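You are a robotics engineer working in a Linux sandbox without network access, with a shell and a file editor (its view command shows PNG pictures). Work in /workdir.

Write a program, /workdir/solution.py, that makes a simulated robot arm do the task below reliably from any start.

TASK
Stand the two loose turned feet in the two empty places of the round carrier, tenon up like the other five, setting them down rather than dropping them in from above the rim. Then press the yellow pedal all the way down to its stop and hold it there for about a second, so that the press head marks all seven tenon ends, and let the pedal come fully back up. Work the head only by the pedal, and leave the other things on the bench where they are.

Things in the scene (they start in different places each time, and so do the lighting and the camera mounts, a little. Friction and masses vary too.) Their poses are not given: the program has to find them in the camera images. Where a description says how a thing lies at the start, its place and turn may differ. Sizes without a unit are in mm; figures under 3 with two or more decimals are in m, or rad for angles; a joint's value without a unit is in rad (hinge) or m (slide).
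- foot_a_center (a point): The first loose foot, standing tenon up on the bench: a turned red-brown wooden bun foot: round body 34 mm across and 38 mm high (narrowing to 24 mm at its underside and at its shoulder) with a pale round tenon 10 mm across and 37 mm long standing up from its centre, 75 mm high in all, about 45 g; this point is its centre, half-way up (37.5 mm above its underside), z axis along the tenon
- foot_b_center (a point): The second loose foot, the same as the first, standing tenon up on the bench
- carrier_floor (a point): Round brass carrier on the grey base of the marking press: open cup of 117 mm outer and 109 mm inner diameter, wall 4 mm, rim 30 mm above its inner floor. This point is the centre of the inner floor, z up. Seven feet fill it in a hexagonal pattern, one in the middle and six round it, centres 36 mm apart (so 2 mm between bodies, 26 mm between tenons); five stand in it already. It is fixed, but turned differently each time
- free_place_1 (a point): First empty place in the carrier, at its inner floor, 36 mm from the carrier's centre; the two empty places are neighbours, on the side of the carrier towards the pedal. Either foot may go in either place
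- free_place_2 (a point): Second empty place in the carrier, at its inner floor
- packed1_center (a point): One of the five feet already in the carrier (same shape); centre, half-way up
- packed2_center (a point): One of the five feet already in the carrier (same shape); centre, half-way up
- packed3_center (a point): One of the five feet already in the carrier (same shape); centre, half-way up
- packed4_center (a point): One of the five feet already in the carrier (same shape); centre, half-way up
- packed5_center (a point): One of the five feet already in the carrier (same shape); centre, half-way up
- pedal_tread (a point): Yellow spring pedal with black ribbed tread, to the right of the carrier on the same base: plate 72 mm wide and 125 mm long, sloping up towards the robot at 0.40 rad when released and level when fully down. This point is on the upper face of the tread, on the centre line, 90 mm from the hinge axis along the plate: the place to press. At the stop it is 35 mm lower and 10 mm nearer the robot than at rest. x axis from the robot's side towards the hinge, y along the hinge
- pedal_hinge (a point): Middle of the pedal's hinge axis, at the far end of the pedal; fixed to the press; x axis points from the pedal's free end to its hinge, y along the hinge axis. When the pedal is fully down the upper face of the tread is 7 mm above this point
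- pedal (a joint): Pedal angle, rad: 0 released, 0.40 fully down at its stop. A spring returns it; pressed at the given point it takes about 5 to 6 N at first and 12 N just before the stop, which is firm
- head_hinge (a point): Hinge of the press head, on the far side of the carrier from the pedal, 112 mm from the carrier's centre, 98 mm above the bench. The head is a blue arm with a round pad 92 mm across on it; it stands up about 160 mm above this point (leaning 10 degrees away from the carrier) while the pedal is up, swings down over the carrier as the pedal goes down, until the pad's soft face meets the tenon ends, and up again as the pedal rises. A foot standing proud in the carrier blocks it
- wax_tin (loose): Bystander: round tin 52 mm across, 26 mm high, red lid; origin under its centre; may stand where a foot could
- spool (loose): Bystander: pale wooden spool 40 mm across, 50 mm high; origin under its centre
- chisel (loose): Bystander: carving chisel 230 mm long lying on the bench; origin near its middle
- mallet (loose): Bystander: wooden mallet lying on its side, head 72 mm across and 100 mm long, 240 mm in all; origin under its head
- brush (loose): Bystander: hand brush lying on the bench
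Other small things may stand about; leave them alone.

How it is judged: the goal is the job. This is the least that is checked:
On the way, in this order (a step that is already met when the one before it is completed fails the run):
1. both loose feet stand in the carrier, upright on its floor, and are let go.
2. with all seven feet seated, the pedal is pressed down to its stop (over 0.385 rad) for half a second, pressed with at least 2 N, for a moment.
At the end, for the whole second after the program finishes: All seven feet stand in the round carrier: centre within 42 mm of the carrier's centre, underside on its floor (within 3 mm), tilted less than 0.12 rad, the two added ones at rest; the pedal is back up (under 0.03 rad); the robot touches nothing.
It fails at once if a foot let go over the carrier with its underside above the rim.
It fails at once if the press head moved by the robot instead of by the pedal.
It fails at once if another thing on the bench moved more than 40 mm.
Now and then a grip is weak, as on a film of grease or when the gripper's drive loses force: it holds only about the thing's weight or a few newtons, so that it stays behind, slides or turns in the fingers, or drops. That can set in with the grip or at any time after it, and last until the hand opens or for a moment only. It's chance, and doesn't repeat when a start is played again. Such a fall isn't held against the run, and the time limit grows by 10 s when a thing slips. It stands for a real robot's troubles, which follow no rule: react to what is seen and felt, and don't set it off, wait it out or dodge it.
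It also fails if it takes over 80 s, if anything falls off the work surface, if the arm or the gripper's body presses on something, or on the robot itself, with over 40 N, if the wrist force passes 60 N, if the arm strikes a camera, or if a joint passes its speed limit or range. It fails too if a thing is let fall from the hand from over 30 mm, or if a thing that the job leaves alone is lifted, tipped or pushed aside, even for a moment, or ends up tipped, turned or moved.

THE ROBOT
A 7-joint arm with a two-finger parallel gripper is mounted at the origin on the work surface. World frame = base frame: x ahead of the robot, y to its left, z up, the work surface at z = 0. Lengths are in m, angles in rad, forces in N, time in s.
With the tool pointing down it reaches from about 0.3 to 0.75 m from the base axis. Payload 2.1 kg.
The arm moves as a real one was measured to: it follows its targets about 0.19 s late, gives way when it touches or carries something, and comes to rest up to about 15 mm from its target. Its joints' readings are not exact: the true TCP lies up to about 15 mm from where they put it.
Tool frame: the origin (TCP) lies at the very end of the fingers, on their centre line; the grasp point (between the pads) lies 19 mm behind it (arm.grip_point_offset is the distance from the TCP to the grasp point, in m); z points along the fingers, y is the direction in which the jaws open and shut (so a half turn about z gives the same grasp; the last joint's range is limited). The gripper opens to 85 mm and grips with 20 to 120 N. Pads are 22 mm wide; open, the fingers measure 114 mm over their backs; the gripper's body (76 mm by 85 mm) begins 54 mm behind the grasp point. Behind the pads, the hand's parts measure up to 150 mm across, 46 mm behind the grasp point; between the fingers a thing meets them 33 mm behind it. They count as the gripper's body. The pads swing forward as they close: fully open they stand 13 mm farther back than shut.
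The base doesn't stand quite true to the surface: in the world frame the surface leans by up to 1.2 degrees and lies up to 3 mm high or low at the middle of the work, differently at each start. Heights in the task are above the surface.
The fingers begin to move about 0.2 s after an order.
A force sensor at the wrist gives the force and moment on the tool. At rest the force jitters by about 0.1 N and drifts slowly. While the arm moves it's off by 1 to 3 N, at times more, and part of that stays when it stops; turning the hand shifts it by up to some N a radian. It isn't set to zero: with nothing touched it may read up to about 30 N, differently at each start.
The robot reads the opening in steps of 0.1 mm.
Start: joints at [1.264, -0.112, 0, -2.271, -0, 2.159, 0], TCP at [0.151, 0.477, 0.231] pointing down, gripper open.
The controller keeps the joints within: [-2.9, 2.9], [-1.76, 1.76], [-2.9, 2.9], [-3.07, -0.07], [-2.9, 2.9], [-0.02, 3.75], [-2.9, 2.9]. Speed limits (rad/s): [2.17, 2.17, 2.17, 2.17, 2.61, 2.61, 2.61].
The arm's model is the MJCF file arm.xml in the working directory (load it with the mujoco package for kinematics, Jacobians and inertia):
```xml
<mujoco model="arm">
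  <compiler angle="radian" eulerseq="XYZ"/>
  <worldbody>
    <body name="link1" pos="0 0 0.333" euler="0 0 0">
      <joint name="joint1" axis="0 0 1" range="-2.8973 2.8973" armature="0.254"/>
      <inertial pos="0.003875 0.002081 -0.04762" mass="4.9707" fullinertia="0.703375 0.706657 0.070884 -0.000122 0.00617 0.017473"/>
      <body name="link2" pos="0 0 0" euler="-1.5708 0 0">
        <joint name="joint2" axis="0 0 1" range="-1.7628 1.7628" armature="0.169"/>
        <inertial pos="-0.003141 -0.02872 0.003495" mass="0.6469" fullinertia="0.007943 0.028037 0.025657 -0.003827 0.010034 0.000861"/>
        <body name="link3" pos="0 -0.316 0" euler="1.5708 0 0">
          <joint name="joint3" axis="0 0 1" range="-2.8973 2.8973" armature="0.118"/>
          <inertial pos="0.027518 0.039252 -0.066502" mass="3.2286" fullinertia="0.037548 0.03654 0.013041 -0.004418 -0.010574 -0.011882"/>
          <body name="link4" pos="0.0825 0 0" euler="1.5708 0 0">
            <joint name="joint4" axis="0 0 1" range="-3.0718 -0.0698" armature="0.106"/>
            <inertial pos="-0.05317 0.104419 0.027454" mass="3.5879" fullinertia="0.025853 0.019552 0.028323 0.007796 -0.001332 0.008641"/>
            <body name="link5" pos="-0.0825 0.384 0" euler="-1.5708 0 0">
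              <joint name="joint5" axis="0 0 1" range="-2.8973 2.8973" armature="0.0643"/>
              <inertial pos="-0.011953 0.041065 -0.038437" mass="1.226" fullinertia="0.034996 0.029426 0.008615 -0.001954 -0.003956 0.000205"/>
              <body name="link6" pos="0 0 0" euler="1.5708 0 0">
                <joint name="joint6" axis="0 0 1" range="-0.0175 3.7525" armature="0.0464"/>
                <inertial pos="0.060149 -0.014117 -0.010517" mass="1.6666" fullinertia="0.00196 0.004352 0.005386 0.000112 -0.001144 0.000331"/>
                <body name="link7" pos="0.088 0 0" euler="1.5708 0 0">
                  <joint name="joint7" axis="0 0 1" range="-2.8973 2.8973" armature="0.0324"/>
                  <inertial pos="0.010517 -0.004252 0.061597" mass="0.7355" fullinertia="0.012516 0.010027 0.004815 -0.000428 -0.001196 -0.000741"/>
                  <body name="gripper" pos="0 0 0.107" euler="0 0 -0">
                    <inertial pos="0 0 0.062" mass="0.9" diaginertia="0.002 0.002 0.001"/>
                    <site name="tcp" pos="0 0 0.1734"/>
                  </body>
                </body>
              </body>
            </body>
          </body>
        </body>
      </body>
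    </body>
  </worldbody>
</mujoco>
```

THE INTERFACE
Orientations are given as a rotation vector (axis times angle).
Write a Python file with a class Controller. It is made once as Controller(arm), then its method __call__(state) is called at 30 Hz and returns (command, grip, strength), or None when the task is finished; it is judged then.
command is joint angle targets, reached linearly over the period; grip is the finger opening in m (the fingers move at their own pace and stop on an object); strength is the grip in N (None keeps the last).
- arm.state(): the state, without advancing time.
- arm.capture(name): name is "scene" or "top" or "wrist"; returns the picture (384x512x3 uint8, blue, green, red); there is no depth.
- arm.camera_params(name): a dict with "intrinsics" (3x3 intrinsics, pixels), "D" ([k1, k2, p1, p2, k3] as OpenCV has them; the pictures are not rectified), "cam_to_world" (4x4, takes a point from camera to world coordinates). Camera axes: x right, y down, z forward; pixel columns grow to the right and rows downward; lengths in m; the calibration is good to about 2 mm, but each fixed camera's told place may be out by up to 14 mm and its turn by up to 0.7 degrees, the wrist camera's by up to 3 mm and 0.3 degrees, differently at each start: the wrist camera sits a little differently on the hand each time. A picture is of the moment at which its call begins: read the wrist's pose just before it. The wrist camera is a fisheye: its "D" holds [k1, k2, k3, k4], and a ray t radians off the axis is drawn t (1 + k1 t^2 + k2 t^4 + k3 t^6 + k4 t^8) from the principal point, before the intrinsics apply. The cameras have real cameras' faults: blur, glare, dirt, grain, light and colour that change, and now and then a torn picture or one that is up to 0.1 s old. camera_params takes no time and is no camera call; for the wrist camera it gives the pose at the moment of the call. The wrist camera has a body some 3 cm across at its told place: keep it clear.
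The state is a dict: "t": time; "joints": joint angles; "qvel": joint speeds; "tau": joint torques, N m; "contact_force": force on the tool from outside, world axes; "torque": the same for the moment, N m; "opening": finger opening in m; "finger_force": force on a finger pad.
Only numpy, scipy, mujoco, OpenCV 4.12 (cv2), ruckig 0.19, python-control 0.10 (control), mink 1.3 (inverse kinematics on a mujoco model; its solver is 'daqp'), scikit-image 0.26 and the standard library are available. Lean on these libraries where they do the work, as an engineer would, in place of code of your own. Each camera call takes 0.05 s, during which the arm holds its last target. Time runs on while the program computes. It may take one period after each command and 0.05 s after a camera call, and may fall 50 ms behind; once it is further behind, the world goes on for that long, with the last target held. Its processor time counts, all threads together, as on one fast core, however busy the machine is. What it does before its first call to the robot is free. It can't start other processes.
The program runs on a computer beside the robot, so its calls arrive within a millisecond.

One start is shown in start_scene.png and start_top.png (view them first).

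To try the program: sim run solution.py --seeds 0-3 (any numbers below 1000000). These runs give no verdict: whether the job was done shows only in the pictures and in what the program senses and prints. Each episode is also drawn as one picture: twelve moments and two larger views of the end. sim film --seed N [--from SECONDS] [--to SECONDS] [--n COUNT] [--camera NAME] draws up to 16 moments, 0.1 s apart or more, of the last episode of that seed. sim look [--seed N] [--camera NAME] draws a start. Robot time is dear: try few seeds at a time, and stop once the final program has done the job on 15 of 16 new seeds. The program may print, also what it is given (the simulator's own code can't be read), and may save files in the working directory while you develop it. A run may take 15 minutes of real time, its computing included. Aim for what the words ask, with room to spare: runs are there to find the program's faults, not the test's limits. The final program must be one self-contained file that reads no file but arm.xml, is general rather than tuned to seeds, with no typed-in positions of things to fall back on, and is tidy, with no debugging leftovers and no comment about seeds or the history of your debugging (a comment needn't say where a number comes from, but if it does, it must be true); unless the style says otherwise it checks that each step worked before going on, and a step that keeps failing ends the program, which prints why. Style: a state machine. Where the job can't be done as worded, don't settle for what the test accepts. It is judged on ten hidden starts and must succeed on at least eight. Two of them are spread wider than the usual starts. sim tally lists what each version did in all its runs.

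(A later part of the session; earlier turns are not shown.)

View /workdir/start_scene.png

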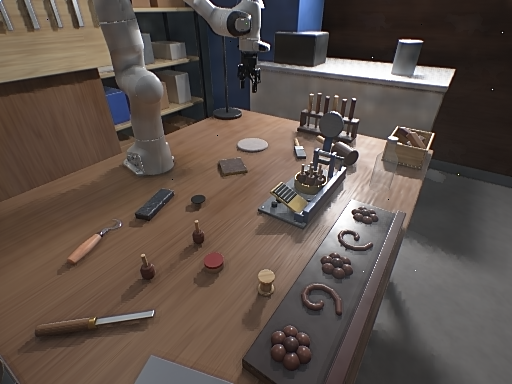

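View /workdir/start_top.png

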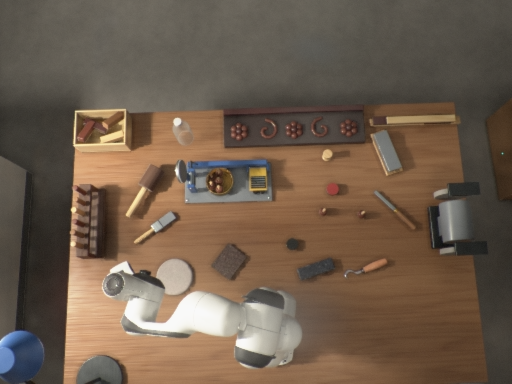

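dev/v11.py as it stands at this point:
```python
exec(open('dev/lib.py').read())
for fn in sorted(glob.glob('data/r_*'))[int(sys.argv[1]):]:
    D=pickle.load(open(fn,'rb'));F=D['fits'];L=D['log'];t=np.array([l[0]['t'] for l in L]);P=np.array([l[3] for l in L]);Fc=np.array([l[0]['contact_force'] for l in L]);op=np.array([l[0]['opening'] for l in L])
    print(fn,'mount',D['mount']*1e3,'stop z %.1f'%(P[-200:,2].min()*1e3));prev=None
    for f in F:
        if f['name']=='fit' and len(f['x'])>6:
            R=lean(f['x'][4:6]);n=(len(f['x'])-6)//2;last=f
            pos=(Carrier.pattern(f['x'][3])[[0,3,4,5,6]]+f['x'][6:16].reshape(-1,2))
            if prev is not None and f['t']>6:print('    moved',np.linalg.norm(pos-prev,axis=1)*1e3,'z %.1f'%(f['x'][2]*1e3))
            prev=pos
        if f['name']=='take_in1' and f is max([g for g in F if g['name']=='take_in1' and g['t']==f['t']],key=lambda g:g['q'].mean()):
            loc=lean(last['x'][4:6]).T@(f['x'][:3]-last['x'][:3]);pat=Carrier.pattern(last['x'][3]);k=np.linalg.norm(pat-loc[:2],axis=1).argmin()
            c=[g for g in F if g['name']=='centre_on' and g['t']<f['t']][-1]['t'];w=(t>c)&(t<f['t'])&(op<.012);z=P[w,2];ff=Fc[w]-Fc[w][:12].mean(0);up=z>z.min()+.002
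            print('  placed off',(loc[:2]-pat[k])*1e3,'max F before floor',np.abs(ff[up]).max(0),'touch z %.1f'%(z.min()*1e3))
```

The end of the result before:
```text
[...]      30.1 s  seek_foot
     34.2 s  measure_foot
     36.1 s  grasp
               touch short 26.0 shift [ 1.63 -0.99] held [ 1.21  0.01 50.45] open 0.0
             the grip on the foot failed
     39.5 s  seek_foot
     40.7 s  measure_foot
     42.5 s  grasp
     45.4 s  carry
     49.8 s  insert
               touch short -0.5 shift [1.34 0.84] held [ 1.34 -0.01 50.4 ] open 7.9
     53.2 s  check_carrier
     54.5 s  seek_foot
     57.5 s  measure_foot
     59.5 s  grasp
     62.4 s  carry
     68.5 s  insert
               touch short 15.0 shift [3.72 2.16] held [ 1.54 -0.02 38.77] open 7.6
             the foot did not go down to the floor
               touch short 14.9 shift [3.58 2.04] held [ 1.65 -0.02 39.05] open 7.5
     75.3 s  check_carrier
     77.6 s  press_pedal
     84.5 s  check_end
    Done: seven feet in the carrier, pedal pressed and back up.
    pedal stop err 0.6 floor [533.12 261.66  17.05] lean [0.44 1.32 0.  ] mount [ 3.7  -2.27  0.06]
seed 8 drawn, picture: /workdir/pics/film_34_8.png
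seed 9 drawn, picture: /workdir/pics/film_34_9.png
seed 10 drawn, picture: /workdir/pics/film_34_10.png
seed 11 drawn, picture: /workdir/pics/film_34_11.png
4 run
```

```bash
cd /workdir; python dev/show.py 614295 2 90 | cut -c1-110; python dev/show.py 614295 62 73 v | grep -E "look_in|centre"; python dev/show.py 614295 44 90 >/dev/null; python dev/v11.py -4 2>&1 | tail -30
```

View /workdir/pics/o.png

View /workdir/pics/plot.png

```text
3.2 fit [539.99 263.26  17.76] [ 3.63 -0.05  0.  ] [0.8  0.96 0.86 0.85 0.88 0.81 0.83 1.   0.89 0.89 1.   0.8
4.6 fit [534.41 263.1   17.32] [ 3.63 -0.03  0.  ] [0.81 0.94 0.86 0.88 0.88 0.81 0.83 1.   0.89 0.89 0.95 0.8
4.6 find_pedal [-0.42  1.2   1.16] [-0.18] [0.81 0.99]
7.6 judged1 [ 648.19 -296.58    6.86] [-0.  0. -0.] [0.81 1.  ]
9.5 measure_foot2 [ 644.93 -292.8    24.39] [-0.    0.   -0.04] [0.81 0.69]
9.5 measure_foot1 [ 645.38 -293.2    24.4 ] [ 0.01  0.   -0.03] [0.85 0.94]
13.3 judged1 [ 660.56 -254.14   21.96] [-0.03  0.05 -0.02] [0.96 0.92]
15.4 grasp_fallen1 [ 662.82 -252.7    21.26] [-0.01 -0.01 -0.03] [0.96 1.  ]
34.2 judged1 [ 513.43 -201.01   19.9 ] [-0.01  0.   -0.03] [1. 1.]
36.1 measure_foot2 [ 513.56 -199.94   23.65] [ 0.01  0.   -0.04] [0.7  0.63]
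36.1 measure_foot1 [ 513.74 -198.61   23.63] [ 0.01  0.   -0.05] [0.86 0.97]
40.7 judged1 [ 514.   -198.46   19.66] [-0.    0.   -0.03] [1. 1.]
42.5 measure_foot2 [ 514.12 -197.49   23.36] [ 0.01  0.   -0.04] [0.74 0.66]
42.5 measure_foot1 [ 514.73 -196.28   22.84] [ 0.    0.   -0.04] [0.8  0.97]
45.4 look_in_hand [ 0.64 -0.59 27.61] [] [0.94]
50.0 look_in_hand [ 1.24 -0.26 32.8 ] [] [0.85]
50.0 centre_on [-1.04  1.75  1.42] [] [0.69 0.67 0.9  0.47 0.42 0.8  0.88 0.91 1.   0.86 1.   0.79]
54.5 fit [533.36 263.63  18.54] [ 3.64 -0.01  0.01] [0.91 0.58 0.79 0.86 0.92 0.9  0.94 1.   1.   0.93 1.   1.
54.5 take_in1 [534.53 227.49  37.75] [ 0.01  0.02 -0.01] [0.86 1.  ]
57.5 judged1 [ 420.96 -390.43   18.91] [-0.    0.01 -0.02] [1. 1.]
59.5 measure_foot2 [ 420.59 -389.39   24.96] [ 0.01  0.01 -0.04] [0.67 0.54]
59.5 measure_foot1 [ 421.2  -388.3    24.91] [ 0.    0.   -0.04] [0.86 1.  ]
62.4 look_in_hand [ 2.02  0.23 34.53] [] [0.91]
68.6 look_in_hand [ 1.25 -0.07 19.77] [] [0.97]
68.6 centre_on [-0.33  2.31  0.28] [] [0.67 0.64 0.75 0.   0.67 0.86 0.85 0.   0.92 0.   0.   0.92 1.   0.  ]
72.4 look_in_hand [ 1.37  0.26 20.06] [] [0.9]
72.4 centre_on [ 0.03  0.   -0.1 ] [] [0.72 0.54 0.62 0.   0.5  0.84 0.76 0.   0.43 0.   0.   0.88 0.97 0.  ]
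77.6 fit [533.39 263.7   18.6 ] [ 3.65 -0.01  0.01] [0.9  0.69 0.96 0.84 0.73 0.8  0.92 0.93 1.   0.96 0.93 1.
77.6 take_in2 [504.04 245.8   37.51] [ 0.02  0.02 -0.05] [0.75 0.96]
86.1 fit [533.12 261.66  17.05] [ 3.64 -0.01  0.01] [0.86 0.94 0.82 0.79 0.74 0.79 0.84 0.89 0.86 1.   0.95 0.
86.1 find_pedal [0.82 0.7  0.29] [-0.18] [0.92 0.97]
62.4 look_in_hand [ 0.92 -0.28 30.9 ] [] [ 0.65 -0.28 -0.75] [0.89]
62.4 look_in_hand [ 2.02  0.23 34.53] [] [ 1.75  0.23 -7.12] [0.91]
62.4 look_in_hand [ 0.63  0.97 49.79] [] [ 0.36  0.97 -1.87] [0.29]
62.4 look_in_hand [ 0.09 -0.58 28.08] [] [-0.18 -0.58  4.42] [0.91]
68.6 look_in_hand [ 0.1  -0.32 34.9 ] [] [-0.17 -0.32  3.24] [0.89]
68.6 look_in_hand [ 0.92 -0.06 37.96] [] [ 0.65 -0.06 -3.69] [0.89]
68.6 look_in_hand [ 2.12  0.51 42.06] [] [ 1.85  0.51 -9.6 ] [0.86]
68.6 look_in_hand [ 1.25 -0.07 19.77] [] [ 0.98 -0.07 -3.88] [0.97]
68.6 centre_on [-0.28  2.25  0.31] [] [-0.28  2.25  0.31] [0.75 0.   0.67 0.83 0.85 0.   1.   0.   0.   0.86 1.   0.  ]
68.6 centre_on [-0.33  2.31  0.28] [] [-0.05  0.07 -0.03] [0.67 0.64 0.75 0.   0.67 0.86 0.85 0.   0.92 0.   0.   0.92 1.   0.  ]
72.4 look_in_hand [ 1.37  0.26 20.06] [] [0.11 0.26 0.28] [0.9]
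72.4 look_in_hand [-0.24  0.19 33.55] [] [-1.49  0.19  3.78] [0.83]
72.4 look_in_hand [ 0.81  0.67 37.26] [] [-0.44  0.67 -2.51] [0.78]
72.4 look_in_hand [ 0.49  0.01 17.36] [] [-0.76  0.01  5.59] [0.9]
72.4 centre_on [ 0.02 -0.05  0.17] [] [ 0.02 -0.05  0.17] [0.38 0.   0.5  0.81 0.78 0.   0.43 0.   0.   0.94 1.   0.  ]
72.4 centre_on [ 0.03  0.   -0.1 ] [] [ 0.    0.05 -0.27] [0.72 0.54 0.62 0.   0.5  0.84 0.76 0.   0.43 0.   0.   0.88 0.97 0.  ]
data/r_1799224614169.pk mount [ 2.12 -0.43 -1.3 ] stop z 42.5
    moved [0.33 1.12 0.24 0.14 0.16] z 22.0
  placed off [2.94 0.63] max F before floor [0.9  0.83 1.36] touch z 73.6
    moved [0.99 0.19 0.11 0.09 0.11] z 22.0
  placed off [4.48 0.69] max F before floor [0.84 0.69 1.35] touch z 71.8
    moved [0.32 0.39 0.27 0.06 0.23] z 21.4
data/r_1799224614295.pk mount [ 3.7  -2.27  0.06] stop z 38.8
    moved [0.47 0.82 0.36 0.56 0.33] z 18.5
  placed off [ 2.14 -0.27] max F before floor [1.33 0.82 1.26] touch z 68.7
    moved [1.85 0.1  0.09 0.08 0.14] z 18.6
    moved [0.29 0.32 0.19 0.1  0.17] z 17.0
data/r_1799224614350.pk mount [ 1.38 -2.66 -1.63] stop z 41.4
    moved [0.64 0.14 0.3  0.06 0.09] z 20.5
  placed off [1.19 1.47] max F before floor [0.82 0.92 1.56] touch z 71.5
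    moved [0.4  0.1  0.11 0.14 0.13] z 20.8
  placed off [3.38 1.76] max F before floor [0.7  0.79 1.23] touch z 70.2
    moved [0.15 0.17 0.46 0.22 0.42] z 20.9
data/r_1799224614352.pk mount [3.17 0.39 0.42] stop z 43.7
    moved [0.38 0.52 0.29 0.45 0.49] z 24.7
  placed off [1.4  0.35] max F before floor [0.67 1.08 1.17] touch z 73.7
    moved [0.07 0.11 0.   0.13 0.11] z 25.0
  placed off [3.43 0.81] max F before floor [1.07 0.76 1.21] touch z 73.1
    moved [0.2  0.16 0.3  0.21 0.77] z 23.3
```

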